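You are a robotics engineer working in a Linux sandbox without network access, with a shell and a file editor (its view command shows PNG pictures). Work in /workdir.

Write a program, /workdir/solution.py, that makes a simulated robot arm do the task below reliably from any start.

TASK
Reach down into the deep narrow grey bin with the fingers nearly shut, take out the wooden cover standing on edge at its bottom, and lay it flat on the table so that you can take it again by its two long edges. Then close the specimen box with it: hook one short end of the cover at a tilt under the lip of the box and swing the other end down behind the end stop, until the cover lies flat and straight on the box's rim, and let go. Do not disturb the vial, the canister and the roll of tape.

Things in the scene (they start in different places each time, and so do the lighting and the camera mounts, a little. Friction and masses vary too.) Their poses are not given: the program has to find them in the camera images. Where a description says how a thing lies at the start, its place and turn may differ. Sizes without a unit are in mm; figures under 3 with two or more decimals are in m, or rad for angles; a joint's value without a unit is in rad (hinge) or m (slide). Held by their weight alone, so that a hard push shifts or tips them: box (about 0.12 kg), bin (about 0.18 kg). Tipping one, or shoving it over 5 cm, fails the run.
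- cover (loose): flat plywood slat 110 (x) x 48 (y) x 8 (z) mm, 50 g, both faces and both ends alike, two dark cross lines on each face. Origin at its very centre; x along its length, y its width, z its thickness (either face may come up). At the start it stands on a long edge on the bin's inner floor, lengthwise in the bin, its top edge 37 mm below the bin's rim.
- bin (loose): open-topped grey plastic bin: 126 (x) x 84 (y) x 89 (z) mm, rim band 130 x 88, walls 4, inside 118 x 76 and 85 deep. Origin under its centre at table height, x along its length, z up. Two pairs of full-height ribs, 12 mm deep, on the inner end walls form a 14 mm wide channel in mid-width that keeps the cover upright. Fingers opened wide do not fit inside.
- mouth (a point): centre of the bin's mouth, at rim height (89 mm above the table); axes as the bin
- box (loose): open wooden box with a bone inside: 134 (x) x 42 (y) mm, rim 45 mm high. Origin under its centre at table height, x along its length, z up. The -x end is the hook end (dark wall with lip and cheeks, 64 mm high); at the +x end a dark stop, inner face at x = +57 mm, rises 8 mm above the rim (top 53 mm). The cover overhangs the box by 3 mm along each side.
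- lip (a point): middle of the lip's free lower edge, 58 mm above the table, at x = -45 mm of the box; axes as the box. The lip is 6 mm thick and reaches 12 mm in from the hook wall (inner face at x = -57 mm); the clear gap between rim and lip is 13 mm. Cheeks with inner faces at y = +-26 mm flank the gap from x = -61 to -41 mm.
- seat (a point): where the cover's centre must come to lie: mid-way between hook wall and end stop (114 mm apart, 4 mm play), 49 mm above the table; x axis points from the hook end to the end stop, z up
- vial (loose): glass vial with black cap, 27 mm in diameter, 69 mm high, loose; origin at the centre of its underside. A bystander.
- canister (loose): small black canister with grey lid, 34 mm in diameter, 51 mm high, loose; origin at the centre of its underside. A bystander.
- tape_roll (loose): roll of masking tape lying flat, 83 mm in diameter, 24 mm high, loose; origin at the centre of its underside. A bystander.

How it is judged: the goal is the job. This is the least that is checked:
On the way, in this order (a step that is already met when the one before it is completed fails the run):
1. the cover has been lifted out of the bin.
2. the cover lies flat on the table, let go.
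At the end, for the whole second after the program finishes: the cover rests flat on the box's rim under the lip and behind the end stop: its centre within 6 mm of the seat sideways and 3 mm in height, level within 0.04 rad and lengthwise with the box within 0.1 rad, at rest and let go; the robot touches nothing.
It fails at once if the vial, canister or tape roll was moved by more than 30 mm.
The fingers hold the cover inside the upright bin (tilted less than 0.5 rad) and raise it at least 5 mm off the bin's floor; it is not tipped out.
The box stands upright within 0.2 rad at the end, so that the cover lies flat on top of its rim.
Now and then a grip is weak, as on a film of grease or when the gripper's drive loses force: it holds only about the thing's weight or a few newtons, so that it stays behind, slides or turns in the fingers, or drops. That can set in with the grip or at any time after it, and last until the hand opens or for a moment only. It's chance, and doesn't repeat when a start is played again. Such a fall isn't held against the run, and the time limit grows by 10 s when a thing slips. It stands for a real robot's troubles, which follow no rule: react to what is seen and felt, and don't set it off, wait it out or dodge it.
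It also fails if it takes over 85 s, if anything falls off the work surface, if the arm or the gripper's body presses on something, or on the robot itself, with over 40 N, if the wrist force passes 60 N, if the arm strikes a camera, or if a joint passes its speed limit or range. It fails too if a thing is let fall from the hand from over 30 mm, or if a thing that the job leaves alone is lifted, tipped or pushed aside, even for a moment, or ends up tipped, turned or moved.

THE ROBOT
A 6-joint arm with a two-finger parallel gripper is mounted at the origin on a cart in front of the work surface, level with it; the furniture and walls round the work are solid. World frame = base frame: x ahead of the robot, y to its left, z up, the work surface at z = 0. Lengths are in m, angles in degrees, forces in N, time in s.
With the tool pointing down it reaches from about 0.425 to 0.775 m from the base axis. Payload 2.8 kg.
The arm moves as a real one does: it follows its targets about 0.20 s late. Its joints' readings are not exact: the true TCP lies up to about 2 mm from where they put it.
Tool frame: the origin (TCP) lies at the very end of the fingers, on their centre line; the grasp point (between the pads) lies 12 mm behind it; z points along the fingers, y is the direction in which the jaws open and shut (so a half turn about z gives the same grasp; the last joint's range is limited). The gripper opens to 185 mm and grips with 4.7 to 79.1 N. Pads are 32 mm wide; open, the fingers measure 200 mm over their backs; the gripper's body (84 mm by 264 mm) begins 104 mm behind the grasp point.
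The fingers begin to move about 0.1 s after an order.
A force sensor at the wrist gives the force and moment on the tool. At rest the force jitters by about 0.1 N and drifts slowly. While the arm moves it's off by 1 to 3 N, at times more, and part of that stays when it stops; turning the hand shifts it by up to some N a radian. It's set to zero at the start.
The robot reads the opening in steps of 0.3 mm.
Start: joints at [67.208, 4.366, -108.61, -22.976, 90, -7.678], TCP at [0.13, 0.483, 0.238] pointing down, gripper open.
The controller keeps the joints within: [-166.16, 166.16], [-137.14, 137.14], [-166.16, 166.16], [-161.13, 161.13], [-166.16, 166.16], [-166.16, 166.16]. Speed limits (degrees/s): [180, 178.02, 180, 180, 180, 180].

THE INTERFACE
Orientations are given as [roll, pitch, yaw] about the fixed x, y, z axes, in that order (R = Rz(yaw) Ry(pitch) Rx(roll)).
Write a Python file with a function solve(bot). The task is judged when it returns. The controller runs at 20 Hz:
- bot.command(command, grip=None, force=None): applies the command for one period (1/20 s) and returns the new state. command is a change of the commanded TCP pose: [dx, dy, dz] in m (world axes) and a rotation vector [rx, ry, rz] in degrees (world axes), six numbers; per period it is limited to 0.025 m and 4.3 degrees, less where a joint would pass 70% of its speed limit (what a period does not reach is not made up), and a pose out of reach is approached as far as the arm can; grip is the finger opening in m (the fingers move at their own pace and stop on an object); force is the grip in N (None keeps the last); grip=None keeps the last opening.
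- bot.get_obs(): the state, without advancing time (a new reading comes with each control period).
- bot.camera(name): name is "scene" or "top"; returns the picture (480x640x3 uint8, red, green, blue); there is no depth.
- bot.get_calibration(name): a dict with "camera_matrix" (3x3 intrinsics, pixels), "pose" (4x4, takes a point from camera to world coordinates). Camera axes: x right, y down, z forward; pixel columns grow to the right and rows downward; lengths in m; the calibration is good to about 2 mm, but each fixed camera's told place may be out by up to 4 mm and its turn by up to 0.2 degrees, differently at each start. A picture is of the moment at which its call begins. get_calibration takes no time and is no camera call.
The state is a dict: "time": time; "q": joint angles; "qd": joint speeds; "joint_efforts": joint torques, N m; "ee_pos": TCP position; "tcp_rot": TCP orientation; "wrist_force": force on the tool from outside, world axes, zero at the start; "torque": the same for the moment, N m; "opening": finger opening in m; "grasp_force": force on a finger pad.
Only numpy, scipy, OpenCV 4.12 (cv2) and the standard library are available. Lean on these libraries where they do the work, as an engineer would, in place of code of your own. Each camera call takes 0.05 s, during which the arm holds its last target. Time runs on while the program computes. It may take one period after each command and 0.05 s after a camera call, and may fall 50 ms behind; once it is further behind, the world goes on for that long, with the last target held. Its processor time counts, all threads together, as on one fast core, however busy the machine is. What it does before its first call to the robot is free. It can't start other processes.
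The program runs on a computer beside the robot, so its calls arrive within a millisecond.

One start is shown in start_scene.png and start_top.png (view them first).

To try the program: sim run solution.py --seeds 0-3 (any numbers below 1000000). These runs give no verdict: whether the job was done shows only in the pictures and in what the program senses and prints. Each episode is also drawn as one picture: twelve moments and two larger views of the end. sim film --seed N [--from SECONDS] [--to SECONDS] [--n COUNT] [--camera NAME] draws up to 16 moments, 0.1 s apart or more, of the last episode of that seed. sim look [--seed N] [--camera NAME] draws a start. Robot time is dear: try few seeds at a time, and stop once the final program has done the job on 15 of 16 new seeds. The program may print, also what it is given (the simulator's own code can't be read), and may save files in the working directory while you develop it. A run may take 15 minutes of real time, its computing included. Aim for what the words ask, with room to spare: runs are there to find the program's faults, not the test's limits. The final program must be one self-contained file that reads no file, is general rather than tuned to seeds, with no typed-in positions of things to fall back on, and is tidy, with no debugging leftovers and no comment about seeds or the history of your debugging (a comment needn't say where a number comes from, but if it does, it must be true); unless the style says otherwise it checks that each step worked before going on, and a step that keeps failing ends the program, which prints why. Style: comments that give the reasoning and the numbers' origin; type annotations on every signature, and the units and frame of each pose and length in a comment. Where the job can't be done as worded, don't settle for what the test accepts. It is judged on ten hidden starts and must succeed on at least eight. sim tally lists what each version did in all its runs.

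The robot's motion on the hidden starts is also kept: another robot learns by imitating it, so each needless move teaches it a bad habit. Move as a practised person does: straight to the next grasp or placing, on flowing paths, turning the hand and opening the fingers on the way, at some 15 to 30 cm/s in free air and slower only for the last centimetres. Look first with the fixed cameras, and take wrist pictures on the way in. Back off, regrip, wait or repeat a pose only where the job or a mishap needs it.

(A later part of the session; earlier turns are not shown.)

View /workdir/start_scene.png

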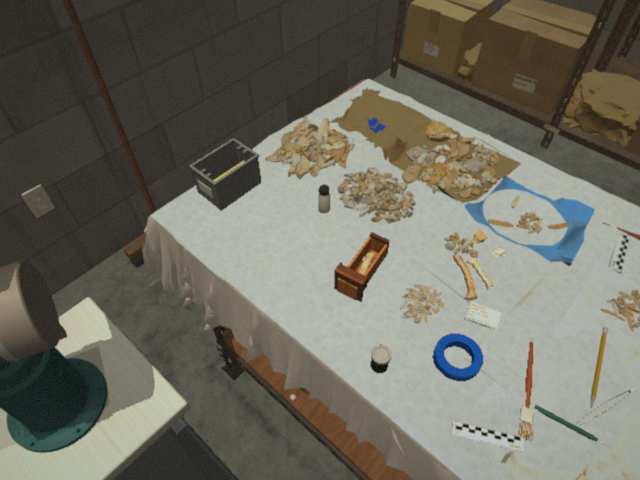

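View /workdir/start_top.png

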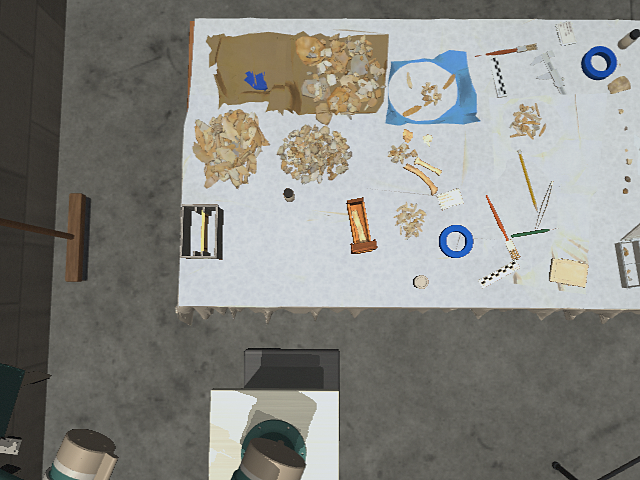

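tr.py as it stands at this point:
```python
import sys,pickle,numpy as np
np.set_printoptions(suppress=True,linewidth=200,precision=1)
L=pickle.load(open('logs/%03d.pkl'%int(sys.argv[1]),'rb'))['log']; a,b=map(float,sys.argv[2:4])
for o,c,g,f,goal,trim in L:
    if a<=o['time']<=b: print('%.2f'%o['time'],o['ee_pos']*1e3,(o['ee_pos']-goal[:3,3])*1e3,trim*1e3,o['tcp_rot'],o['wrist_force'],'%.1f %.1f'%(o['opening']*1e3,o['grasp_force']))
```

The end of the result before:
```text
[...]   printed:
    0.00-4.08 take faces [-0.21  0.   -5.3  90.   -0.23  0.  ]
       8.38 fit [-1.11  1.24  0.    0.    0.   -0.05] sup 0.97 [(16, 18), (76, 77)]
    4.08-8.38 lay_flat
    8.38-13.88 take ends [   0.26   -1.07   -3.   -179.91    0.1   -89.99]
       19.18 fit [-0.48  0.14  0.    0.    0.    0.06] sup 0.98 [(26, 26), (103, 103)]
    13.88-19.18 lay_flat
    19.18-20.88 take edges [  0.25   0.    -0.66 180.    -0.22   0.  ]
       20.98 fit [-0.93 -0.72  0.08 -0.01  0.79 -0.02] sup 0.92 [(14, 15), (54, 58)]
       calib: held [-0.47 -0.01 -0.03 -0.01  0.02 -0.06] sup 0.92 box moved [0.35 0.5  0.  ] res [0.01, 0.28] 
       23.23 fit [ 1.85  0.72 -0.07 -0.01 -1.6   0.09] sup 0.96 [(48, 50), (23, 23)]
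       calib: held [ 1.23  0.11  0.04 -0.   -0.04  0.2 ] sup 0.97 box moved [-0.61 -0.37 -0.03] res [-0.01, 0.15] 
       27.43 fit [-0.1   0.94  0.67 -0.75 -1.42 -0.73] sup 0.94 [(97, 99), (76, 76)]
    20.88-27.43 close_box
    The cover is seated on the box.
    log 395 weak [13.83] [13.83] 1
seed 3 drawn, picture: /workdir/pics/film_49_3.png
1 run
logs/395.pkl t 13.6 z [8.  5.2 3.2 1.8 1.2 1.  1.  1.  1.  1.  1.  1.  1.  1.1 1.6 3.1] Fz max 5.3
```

```bash
cd /workdir && echo '{}' > cfg.json && sim run solution.py --seeds 100-103
```

```text
seed 100: ran (18.54 s, 0.44 s of it while the program computed)
  peaks (forces smoothed over 0.04 s; joint_speed as a share of its limit): {'wrist_N': 7.7, 'joint_speed': 0.57}
  printed:
    The cover is seated on the box.
seed 101: ran (17.77 s, 0.42 s of it while the program computed)
  peaks (forces smoothed over 0.04 s; joint_speed as a share of its limit): {'wrist_N': 7.43, 'joint_speed': 0.31}
  printed:
    The cover is seated on the box.
seed 102: ran (18.74 s, 0.44 s of it while the program computed)
  peaks (forces smoothed over 0.04 s; joint_speed as a share of its limit): {'wrist_N': 7.28, 'joint_speed': 0.42}
  printed:
    The cover is seated on the box.
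seed 103: ran (20.42 s, 0.97 s of it while the program computed)
  peaks (forces smoothed over 0.04 s; joint_speed as a share of its limit): {'wrist_N': 10.82, 'joint_speed': 0.35}
  printed:
    15.7 s: the cover is not seen seated
    Giving up: the box cannot be made out in the pictures.
seed 100 drawn, picture: /workdir/pics/film_53_100.png
seed 101 drawn, picture: /workdir/pics/film_53_101.png
seed 102 drawn, picture: /workdir/pics/film_53_102.png
seed 103 drawn, picture: /workdir/pics/film_53_103.png
4 run
```

View /workdir/pics/film_53_103.png

View /workdir/pics/film_53_100.png

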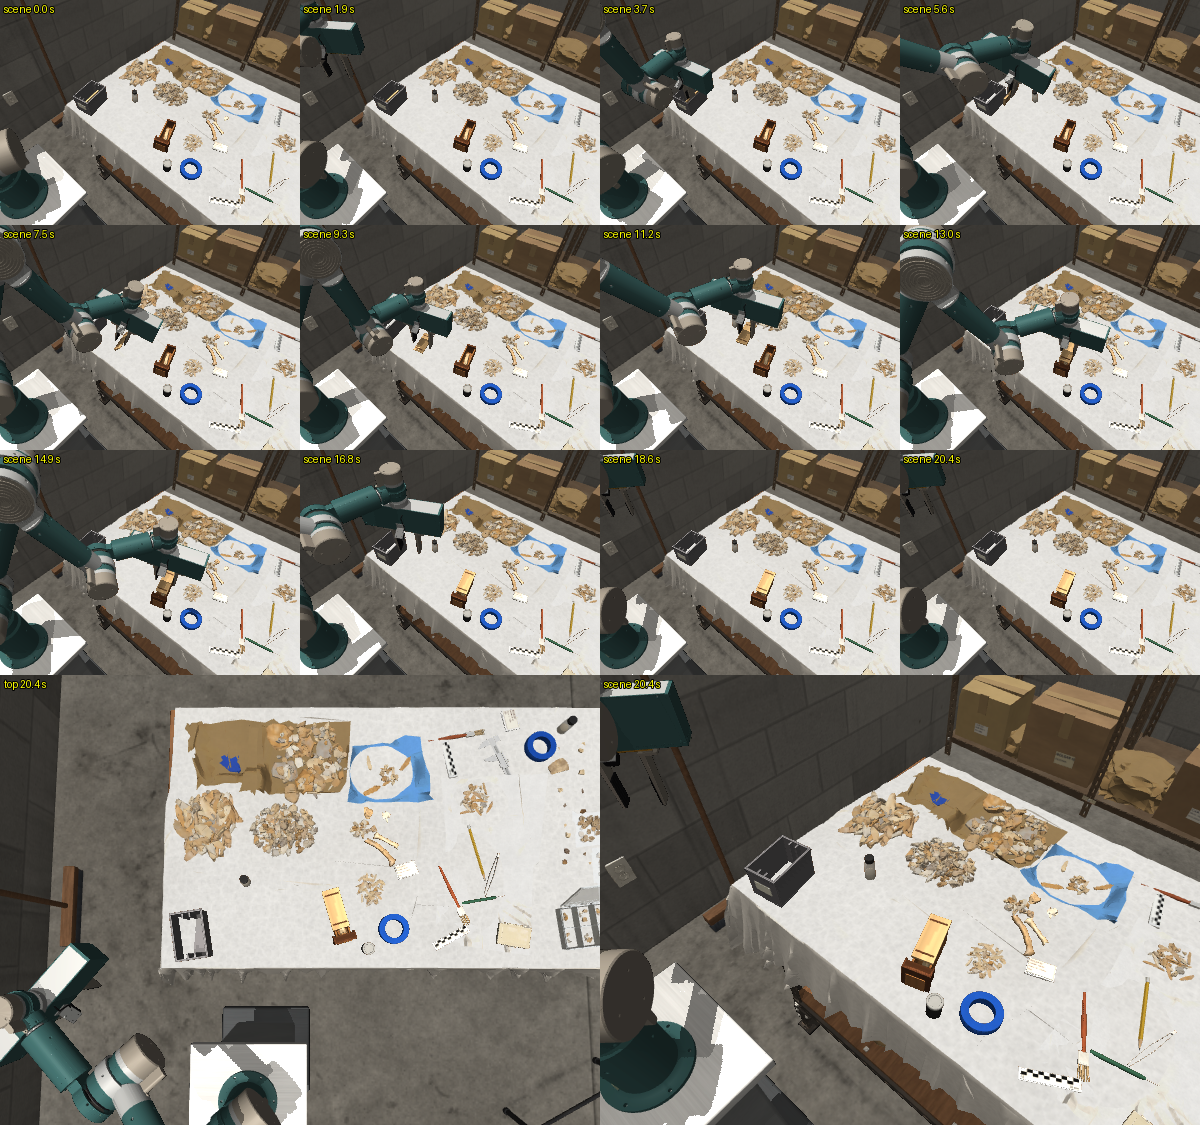

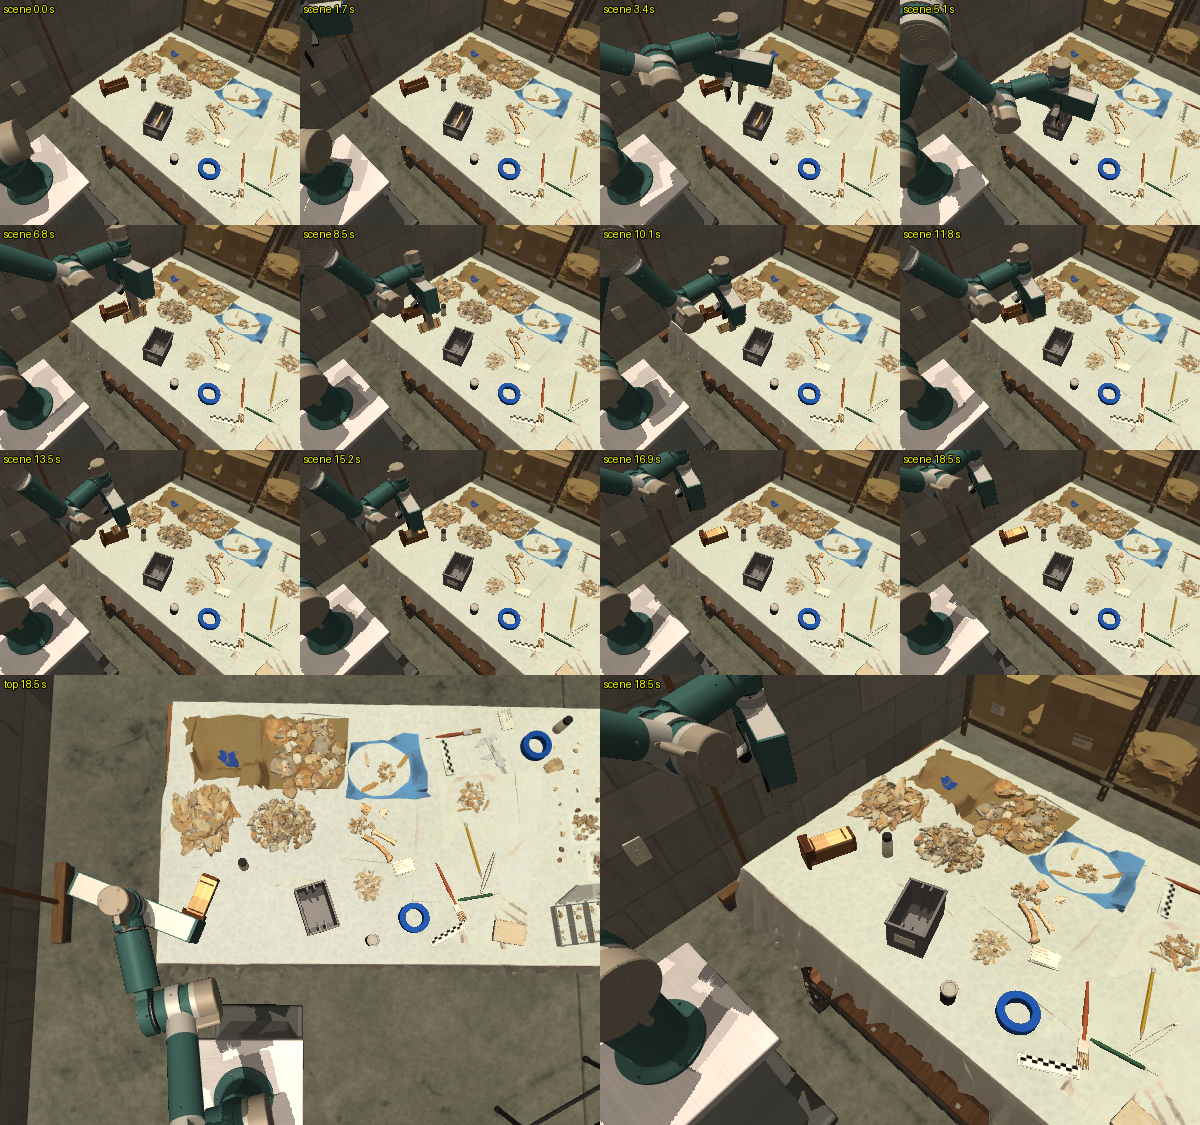

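```bash
cd /workdir && sim film --seed 103 --from 11.2 --to 15.2 --n 12 --camera scene; sim film --seed 103 --from 10.5 --to 16 --n 12 --camera top; sim run dev.py --seeds 103
```

```text
picture: /workdir/pics/part_1_103.png
picture: /workdir/pics/part_2_103.png
seed 103: ran (20.37 s, 0.92 s of it while the program computed)
  peaks (forces smoothed over 0.04 s; joint_speed as a share of its limit): {'wrist_N': 10.71, 'joint_speed': 0.35}
  printed:
    0.00-3.83 take faces [-0.36  0.   -5.25 90.   -0.28  0.  ]
       8.33 fit [ 1.66  6.12  0.    0.    0.   -0.23] sup 0.98 [(13, 13), (83, 84)]
    3.83-8.33 lay_flat
    8.33-9.58 take edges [  0.54   0.    -2.2  180.    -0.04   0.  ]
       9.68 fit [-0.42  2.23  0.57  0.   -0.04  0.09] sup 0.95 [(13, 14), (63, 66)]
       calib: held [-0.31  0.04  0.04  0.   -0.01  0.09] sup 0.95 box moved [-0.18 -2.17 -0.03] res [-0.03, 0.21] 
       12.18 fit [ 0.23 -0.32 -0.22  0.    2.6   0.05] sup 0.92 [(54, 54), (12, 17)]
       calib: held [ 0.19 -0.06 -0.07  0.    2.17  0.05] sup 0.92 box moved [-0.05  0.17  0.  ] res [0.01, 0.06] slip
       15.73 fit [-3.78  0.47  5.03 -0.24 -3.86  0.59] sup 0.93 [(80, 80), (57, 57)]
    15.7 s: the cover is not seen seated
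       found [ 517.32 -236.99   50.42   -3.63   -9.74   16.19] box [ 506.95 -240.11   16.72] bin [444.74 151.15   9.22]
    Giving up: the box cannot be made out in the pictures.
    log 444 weak [] [] 0
seed 103 drawn, picture: /workdir/pics/film_54_103.png
1 run
```

View /workdir/pics/part_1_103.png

```bash
cd /workdir && python3 tr.py 444 11.6 15.0; cat show.py; python3 show.py 444
```

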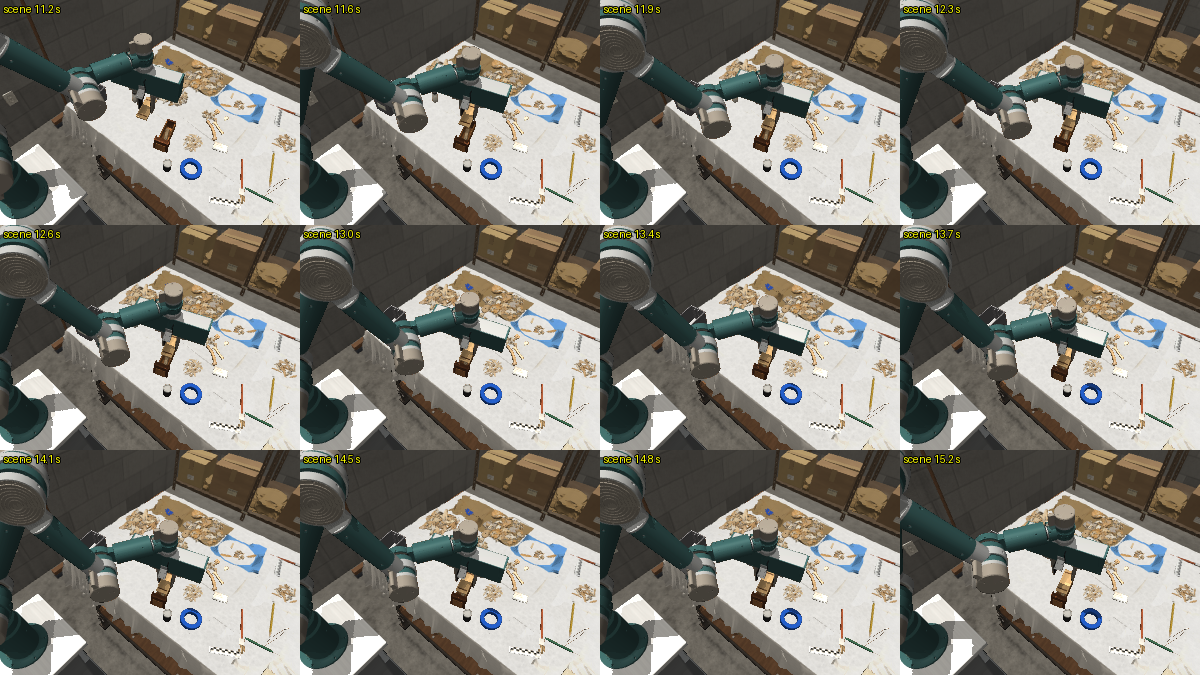

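```text
11.63 [ 562.5 -212.    98.9] [-4.8 11.2 16.5] [ 0. -0.  0.] [179.8  -9.5  16.4] [-0.7 -1.9  0. ] 47.7 35.0
11.68 [ 564.1 -216.4   94.4] [-3.2  6.8 16.1] [ 0. -0.  0.] [179.8  -9.7  16.4] [-0.6 -2.5 -0.9] 47.7 35.0
11.73 [ 565.1 -219.    89.6] [-2.3  4.2 13.8] [ 0. -0.  0.] [179.9  -9.8  16.4] [-1.3 -1.9 -0.8] 47.7 35.0
11.78 [ 565.7 -220.3   85.1] [-1.7  2.9 10.5] [-0.   0.2 -0.2] [179.9  -9.9  16.4] [-1.2 -2.  -1.1] 47.7 35.0
11.83 [ 566.2 -221.1   81.5] [-1.2  2.1  7.3] [-0.   0.3 -0.4] [180.   -9.9  16.5] [-1.5 -1.3 -1.5] 47.7 35.0
11.88 [ 566.6 -221.5   79. ] [-0.7  1.7  4.8] [-0.   0.4 -0.7] [-180.   -10.    16.5] [-0.9 -1.6 -1.6] 47.7 35.0
11.93 [ 567.1 -221.7   77.6] [-0.3  1.5  3.3] [-0.   0.4 -0.9] [180.  -10.   16.5] [-1.2 -1.3 -1.1] 47.7 35.0
11.98 [ 567.6 -221.9   76.8] [0.2 1.3 2.5] [-0.1  0.4 -1. ] [180.  -10.1  16.5] [-1.1 -1.2 -0.6] 47.7 35.0
12.03 [ 567.9 -222.1   76.3] [0.5 1.1 2.1] [-0.2  0.4 -1.1] [179.9 -10.1  16.5] [-1.1 -1.4 -0.8] 47.7 35.0
12.08 [ 568.2 -222.2   76. ] [0.8 1.  1.8] [-0.3  0.3 -1.3] [179.9 -10.2  16.6] [-1.1 -1.4 -0.7] 47.7 35.0
12.13 [ 568.3 -222.4   75.8] [0.9 0.8 1.6] [-0.4  0.2 -1.4] [179.9 -10.2  16.6] [-1.1 -1.2 -0.4] 47.7 35.0
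12.18 [ 568.4 -222.5   75.6] [1.  0.7 1.4] [-0.6  0.2 -1.6] [179.9 -10.2  16.6] [-1.2 -1.3 -0.5] 47.7 35.0
12.33 [ 568.5 -223.1   75.2] [1.1 0.1 1. ] [-0.7  0.1 -1.7] [179.8 -10.3  16.5] [-1.2 -1.3 -0.5] 47.7 35.0
12.38 [ 568.5 -223.3   75.2] [ 1.3 -0.1  1.1] [-0.9  0.1 -1.8] [179.8 -10.3  16.5] [-1.1 -1.  -0.5] 47.7 35.0
12.43 [ 568.5 -223.4   75.1] [ 1.7 -0.1  1.5] [-1.1  0.1 -2. ] [179.8 -10.3  16.5] [-0.7 -1.1 -0.2] 47.7 35.0
12.48 [ 568.1 -223.5   74.7] [2.3 0.2 2.1] [-1.3  0.1 -2.1] [179.8 -10.3  16.5] [-0.6 -0.9 -0.3] 47.7 35.0
12.53 [ 567.3 -223.5   73.9] [2.9 0.6 2.8] [-1.5  0.2 -2.3] [179.8 -10.4  16.5] [-0.6 -0.9 -0.3] 47.7 35.0
12.58 [ 566.2 -223.6   72.8] [3.7 1.  3.7] [-1.7  0.1 -2.4] [179.9 -10.5  16.6] [-0.5 -1.2 -0.3] 47.7 35.0
12.63 [ 564.8 -223.8   71.3] [4.4 1.4 4.5] [-1.9  0.1 -2.6] [179.9 -10.7  16.5] [-0.5 -1.3 -0.3] 47.7 35.0
12.68 [ 562.9 -224.1   69.3] [4.9 1.7 4.8] [-2.   0.  -2.7] [179.9 -10.9  16.5] [-0.3 -1.  -0. ] 47.7 35.0
12.73 [ 560.6 -224.5   67. ] [4.9 1.9 4.4] [-2.2 -0.1 -2.9] [179.9 -11.2  16.5] [-0.7 -1.3 -0.6] 47.7 35.0
12.78 [ 558.2 -225.1   64.6] [4.6 2.  3.5] [-2.3 -0.2 -2.9] [180.  -11.4  16.5] [-1.1 -1.2 -1. ] 47.7 35.0
12.83 [ 555.7 -225.7   62.4] [4.2 2.  2.2] [-2.3 -0.3 -2.8] [-180.   -11.6   16.5] [-1.  -1.  -0.9] 47.7 35.0
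12.88 [ 553.3 -226.3   60.5] [3.8 2.  0.9] [-2.2 -0.4 -2.6] [-180.   -11.8   16.4] [-1.9 -1.  -0.9] 47.7 35.0
12.93 [ 550.9 -226.9   59. ] [ 3.3  1.9 -0.3] [-2.1 -0.5 -2.4] [-179.9  -11.9   16.4] [-1.6 -1.2 -0.6] 47.7 35.0
12.98 [ 548.8 -227.6   58.2] [ 3.1  1.9 -1. ] [-1.9 -0.6 -2.2] [-179.9  -12.    16.4] [-1.1 -1.2 -0.7] 47.7 35.0
13.03 [ 547.2 -228.3   57.8] [ 3.4  1.7 -1.2] [-1.7 -0.6 -2. ] [-179.9  -12.2   16.4] [-0.3 -0.7  2.9] 47.7 35.0
13.08 [ 545.8 -229.    57.5] [ 4.   1.6 -1.4] [-1.5 -0.7 -1.7] [-180.   -12.3   16.4] [ 0.9 -0.7  6.1] 47.7 35.0
13.13 [ 544.4 -229.6   57.3] [ 4.5  1.5 -1.5] [-1.4 -0.7 -1.5] [-180.   -12.3   16.5] [ 1.1 -0.3  8.2] 47.7 35.0
13.18 [ 542.9 -230.3   57.3] [ 4.9  1.4 -1.3] [-1.4 -0.8 -1.3] [-180.   -12.4   16.5] [ 1.2 -0.4  8.6] 47.7 35.0
13.23 [ 541.2 -231.    57.3] [ 5.1  1.3 -1.1] [-1.5 -0.8 -1.1] [180.  -12.4  16.5] [ 0.9 -0.2  8.2] 47.7 35.0
13.28 [ 539.3 -231.6   57.4] [ 5.1  1.3 -1. ] [-1.6 -0.8 -0.8] [180.  -12.4  16.5] [ 1.2 -0.4  8.3] 47.7 35.0
13.33 [ 537.4 -232.2   57.4] [ 5.1  1.2 -0.8] [-1.7 -0.8 -0.6] [180.  -12.4  16.5] [ 1.3 -0.6  7.7] 47.7 35.0
13.38 [ 535.5 -232.8   57.4] [ 5.1  1.2 -0.6] [-1.8 -0.7 -0.4] [180.  -12.4  16.5] [ 0.9 -0.3  7.6] 47.7 35.0
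13.43 [ 533.5 -233.3   57.5] [ 5.   1.2 -0.5] [-1.9 -0.7 -0.3] [180.  -12.4  16.5] [ 0.8 -0.7  7.2] 47.7 35.0
13.48 [ 531.5 -233.9   57.5] [ 4.9  1.2 -0.3] [-2.  -0.7 -0.2] [180.  -12.4  16.5] [ 0.7 -0.8  7.1] 47.7 35.0
13.53 [ 529.4 -234.4   57.5] [ 4.7  1.2 -0.1] [-2.  -0.7 -0.1] [-180.   -12.4   16.5] [ 0.5 -0.8  7.1] 47.7 35.0
13.58 [ 527.4 -235.    57.5] [4.4 1.1 0.1] [-2.1 -0.7  0. ] [-180.   -12.4   16.5] [ 0.5 -1.2  6.9] 47.7 35.0
13.63 [ 525.6 -235.5   57.4] [3.8 1.1 0.3] [-2.1 -0.7  0.1] [-180.   -12.3   16.5] [ 0.6 -0.9  7.4] 47.7 35.0
13.68 [ 523.9 -235.8   57.3] [3.2 1.1 0.6] [-2.1 -0.6  0.1] [-179.9  -12.3   16.5] [ 0.6 -1.3  7. ] 47.7 35.0
13.73 [ 523.  -235.9   57.6] [2.8 1.1 1.3] [-2.  -0.7  0.1] [-179.9  -12.3   16.5] [ 0.3 -1.1  5.3] 47.7 35.0
13.78 [ 522.1 -236.5   57.7] [2.3 0.7 1.9] [-2.  -0.7  0. ] [180.  -12.1  16.5] [ 0.4 -0.7  4. ] 47.7 35.0
13.83 [ 520.4 -236.9   56.8] [0.7 0.3 1.7] [-2.1 -0.7 -0.1] [-180.   -11.7   16.4] [ 1.2 -0.8  7.8] 47.7 35.0
13.88 [ 518.5 -237.3   55.9] [-1.1 -0.1  1.3] [-1.9 -0.7 -0.2] [-179.9  -11.3   16.4] [ 0.8 -1.  10.2] 47.7 35.0
13.93 [ 517.2 -237.7   55. ] [-2.3 -0.5  1.1] [-1.7 -0.6 -0.3] [-179.9  -10.8   16.4] [ 0.5 -0.3  9.6] 47.7 35.0
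13.98 [ 516.8 -238.1   54.4] [-2.6 -0.8  1.1] [-1.5 -0.5 -0.2] [-179.9  -10.3   16.4] [0.7 0.2 9.9] 47.7 35.0
14.03 [ 516.6 -238.2   53.8] [-2.7 -1.   1.1] [-1.2 -0.3 -0.2] [-179.9   -9.8   16.3] [ 0.5  0.1 10.2] 47.7 35.0
14.08 [ 516.6 -238.3   53.3] [-2.6 -1.   1.1] [-1.  -0.1 -0.2] [-179.9   -9.2   16.3] [1.2 0.  9.8] 47.7 35.0
14.13 [ 516.7 -238.3   52.6] [-2.4 -1.   1.1] [0. 0. 0.] [-179.9   -8.7   16.3] [ 0.8 -0.1 10.1] 47.7 35.0
14.18 [ 516.9 -238.4   52.5] [-0.2 -0.3 -2.7] [0.1 0.  0. ] [-179.9   -8.4   16.4] [-1.8 -0.1  7.9] 47.7 35.0
14.23 [ 516.9 -238.5   52.8] [-0.2 -0.4 -2.4] [0.2 0.1 0.2] [-179.9   -8.4   16.4] [-2.2 -0.4  6.1] 47.7 35.0
14.28 [ 516.9 -238.4   53.1] [-0.2 -0.3 -2.1] [0.2 0.2 0.4] [-179.9   -8.5   16.3] [-2.1 -2.   4.4] 47.7 35.0
14.33 [ 516.9 -238.2   53.5] [-0.2 -0.1 -1.7] [0.3 0.2 0.5] [-179.9   -8.7   16.3] [-1.3 -2.2  3.5] 47.7 35.0
14.38 [ 516.8 -237.9   53.7] [-0.3  0.2 -1.5] [0.3 0.2 0.7] [-179.8   -8.9   16.3] [-1.3 -2.2  2.5] 47.7 35.0
14.43 [ 516.6 -237.2   53.8] [-0.5  0.9 -1.4] [0.4 0.2 0.9] [-179.7   -9.    16.3] [-1.2 -1.3 -0.3] 51.8 0.0
14.48 [ 516.5 -236.9   54.1] [-0.6  1.2 -1.1] [0.4 0.1 1. ] [-179.7   -9.1   16.3] [-1.3 -1.1 -0.4] 59.3 0.0
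14.53 [ 516.7 -236.9   54.6] [-0.4  1.2 -0.6] [ 0.5 -0.1  1.2] [-179.7   -9.1   16.3] [-1.2 -1.4 -0.3] 64.9 0.0
14.58 [ 517.  -236.9   55.2] [-0.1  1.2  0.1] [ 0.6 -0.3  1.2] [-179.8   -9.2   16.3] [-0.8 -1.4 -0.2] 67.1 0.0
14.63 [ 517.2 -237.1   55.8] [0.1 1.  0.1] [ 0.6 -0.5  1.2] [-179.8   -9.2   16.3] [-0.9 -1.3 -0.1] 67.7 0.0
14.68 [ 517.3 -237.3   56.5] [ 0.3  0.8 -0.8] [ 0.6 -0.6  1.1] [-179.9   -9.3   16.3] [-0.7 -1.1 -0.6] 68.0 0.0
14.73 [ 517.6 -237.6   57.7] [ 0.5  0.5 -2.9] [ 0.5 -0.8  1. ] [-179.9   -9.4   16.4] [-0.6 -1.6  0.1] 68.0 0.0
14.78 [ 517.1 -237.4   58.8] [ 0.1  0.7 -6.5] [ 0.5 -0.8  1. ] [-179.9   -9.3   16.4] [-0.8 -1.1 -0.5] 68.0 0.0
14.83 [ 516.  -236.8   60.3] [ -1.    1.3 -11.4] [ 0.4 -0.7  0.8] [-179.7   -9.2   16.3] [-1.6 -1.2 -1.4] 68.0 0.0
14.88 [ 515.4 -236.5   63.6] [ -1.7   1.6 -15.6] [ 0.3 -0.5  0.6] [-179.6   -9.1   16.3] [-1.3 -1.2 -1.9] 68.0 0.0
14.93 [ 515.5 -236.7   68.8] [ -1.    1.2 -18.4] [ 0.2 -0.4  0.5] [-179.6   -9.1   16.3] [-0.2 -1.4 -1.8] 68.0 0.0
14.98 [ 515.6 -236.9   75.2] [  1.1   0.5 -19.9] [ 0.2 -0.3  0.4] [-179.7   -9.2   16.3] [-0.2 -1.2 -1.1] 68.0 0.0
import sys,pickle,numpy as np,cv2
rows=[]
for k in sys.argv[1:]:
    L=pickle.load(open('logs/%03d.pkl'%int(k),'rb')); cols=[]
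    for n,fit in (L['fits'] if len(L['fits'])<6 else L['fits'][1:])[-5:]:
        ims=[]
        for j,(name,px,nr,m,c) in enumerate(fit):
            im=L['pics'][n-2+j][2]; r=36;z=5; u,v=np.round(c).astype(int)
            p=cv2.resize(cv2.getRectSubPix(im,(2*r+1,2*r+1),(float(u),float(v)))[...,::-1],None,fx=z,fy=z,interpolation=cv2.INTER_CUBIC)
            for q,nn,e in zip(px,nr,m):
                a=(q-[u-r,v-r]+.5)*z; cv2.circle(p,tuple((a-nn*e*z).astype(int).tolist()),1,(0,0,255),-1);cv2.circle(p,tuple(a.astype(int).tolist()),1,(255,0,0),-1)
            ims.append(p)
        cols.append(np.vstack(ims))
    cols+=[cols[0]*0]*(5-len(cols)); rows.append(np.hstack(cols))
cv2.imwrite('m.png',np.vstack(rows))
```

View /workdir/m.png

```bash
cd /workdir && cat crit.py tr.py; ls -lt logs | head -30; sim tally | tail -15
```

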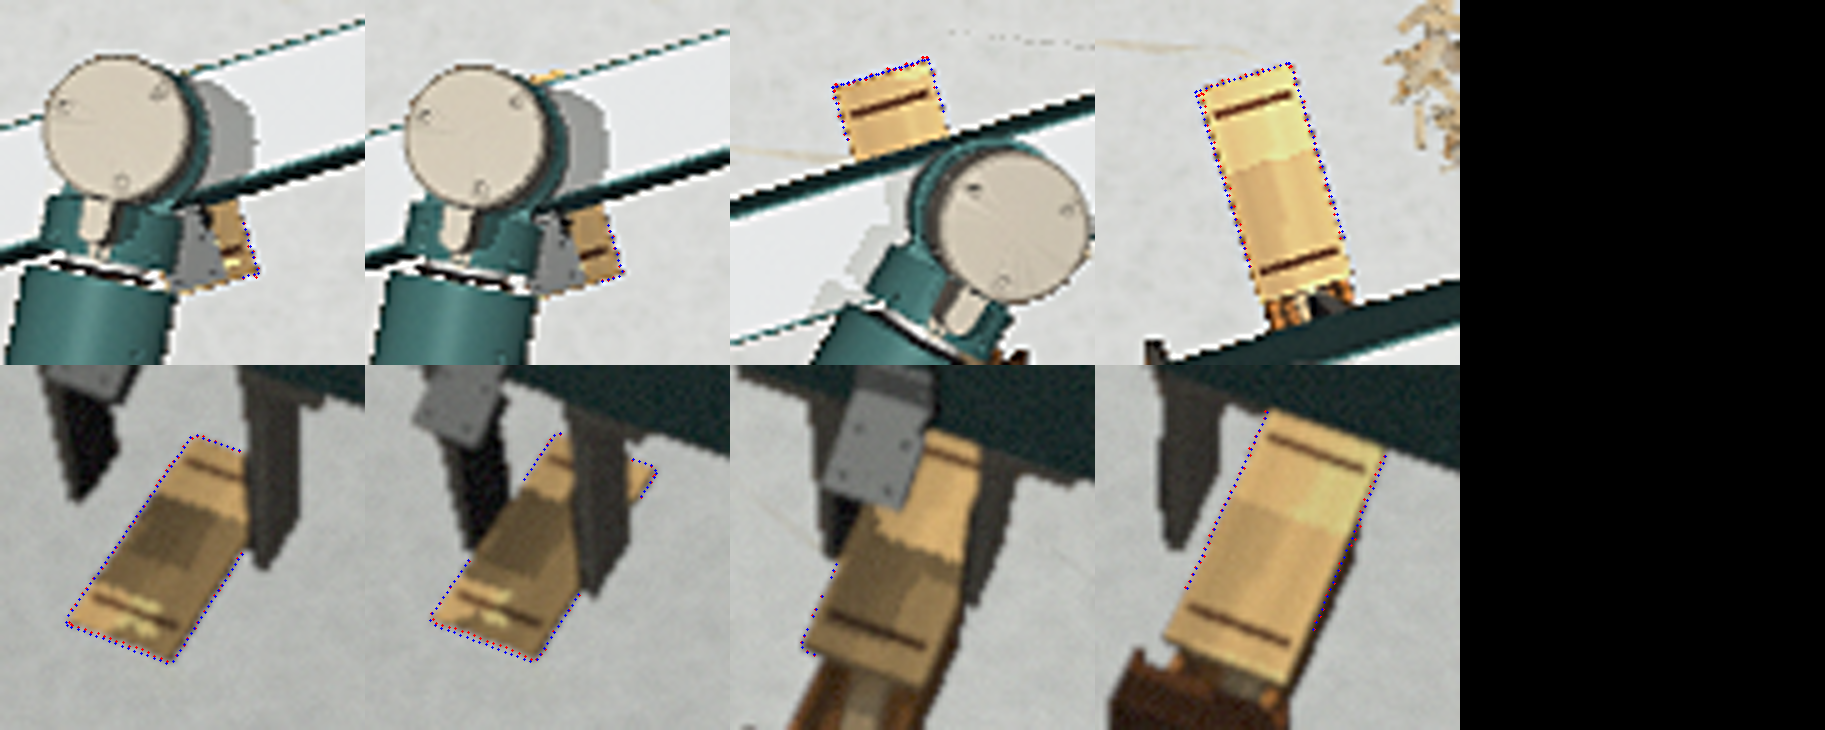

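```text
from solution import *
import pickle,glob,sys
np.set_printoptions(suppress=True,linewidth=200,precision=1)
for f in sorted(glob.glob('logs/*.pkl')):
    L=pickle.load(open(f,'rb'))['log']
    idx=[i for i in range(1,len(L)) if L[i][2] is not None and abs(L[i][2]-.068)<1e-9 and L[i-1][2]==0]
    if not idx: continue
    i=idx[-1]; G=L[i][4]; H=pose(0,0,-.0025)@DOWN
    box=G@H@np.linalg.inv(SEATED); rows=[]
    for l in L[i-60:i+5]:
        c=relative(box,pose(*l[0]['ee_pos'],*(l[0]['tcp_rot']*DEG))@H); lead=apply(c,np.array([-.055,0,-.004]))*1e3; far=apply(c,np.array([.055,0,-.004]))*1e3
        rows.append([*lead,*far,l[0]['wrist_force'][2]-L[i-55][0]['wrist_force'][2]])
    r=np.array(rows); a=np.argmax(r[:,0]<-39.6); b=np.argmax(r[:,0]<-43.6); c=np.argmax((r[:,5]<53.5)&(r[:,0]<-45))
    print(f[5:8],'cheek y',r[a-1:a+2,1],'lip rise %.1f'%(r[b,2]-45),'min rise %.1f'%(r[:,2].min()-45),'deepest %.1f'%r[:,0].min(),'max|y| %.1f'%np.abs(r[a:,1]).max(),'far x at stop %.1f'%r[c,3],'end',r[-3,[0,1,2,5]],'Fz',r[:,6].max().round(1))
import sys,pickle,numpy as np
np.set_printoptions(suppress=True,linewidth=200,precision=1)
L=pickle.load(open('logs/%03d.pkl'%int(sys.argv[1]),'rb'))['log']; a,b=map(float,sys.argv[2:4])
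for o,c,g,f,goal,trim in L:
    if a<=o['time']<=b: print('%.2f'%o['time'],o['ee_pos']*1e3,(o['ee_pos']-goal[:3,3])*1e3,trim*1e3,o['tcp_rot'],o['wrist_force'],'%.1f %.1f'%(o['opening']*1e3,o['grasp_force']))
total 113272
-rw-r--r-- 1 agent agent 11360707 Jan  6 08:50 444.pkl
-rw-r--r-- 1 agent agent 11511051 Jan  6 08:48 395.pkl
-rw-r--r-- 1 agent agent 11532947 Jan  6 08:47 564.pkl
-rw-r--r-- 1 agent agent  9484131 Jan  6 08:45 963.pkl
-rw-r--r-- 1 agent agent  9497094 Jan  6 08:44 172.pkl
-rw-r--r-- 1 agent agent  9484996 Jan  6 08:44 522.pkl
-rw-r--r-- 1 agent agent  9499032 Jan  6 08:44 687.pkl
-rw-r--r-- 1 agent agent 15108777 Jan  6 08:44 437.pkl
-rw-r--r-- 1 agent agent  9503520 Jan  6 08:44 244.pkl
-rw-r--r-- 1 agent agent  9484982 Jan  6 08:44 606.pkl
-rw-r--r-- 1 agent agent  9501828 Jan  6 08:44 729.pkl
version 1, cap.py: 2 runs, on seeds 0-1; peak wrist force 0 N, highest fall 0 mm, largest shift of a thing to be left alone 0 mm
version 2, cap.py: 12 runs, on seeds 2-13; peak wrist force 0 N, highest fall 0 mm, largest shift of a thing to be left alone 0 mm
version 3, ex1.py: 1 runs, on seeds 0; peak wrist force 48 N, highest fall 9 mm, largest shift of a thing to be left alone 1 mm
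version 4, dev.py: 2 runs, on seeds 0-1; peak wrist force 8 N, highest fall 4 mm, largest shift of a thing to be left alone 4 mm
version 5, dev.py: 4 runs, on seeds 2-5; peak wrist force 9 N, highest fall 4 mm, largest shift of a thing to be left alone 3 mm
version 6, dev.py: 25 runs, on seeds 2-13; peak wrist force 60 N, highest fall 113 mm, largest shift of a thing to be left alone 101 mm
version 7, dev.py: 4 runs, on seeds 2-3,103; peak wrist force 37 N, highest fall 3 mm, largest shift of a thing to be left alone 3 mm
version 8, solution.py as it stands: 4 runs, on seeds 100-103; peak wrist force 11 N, highest fall 4 mm, largest shift of a thing to be left alone 2 mm
```

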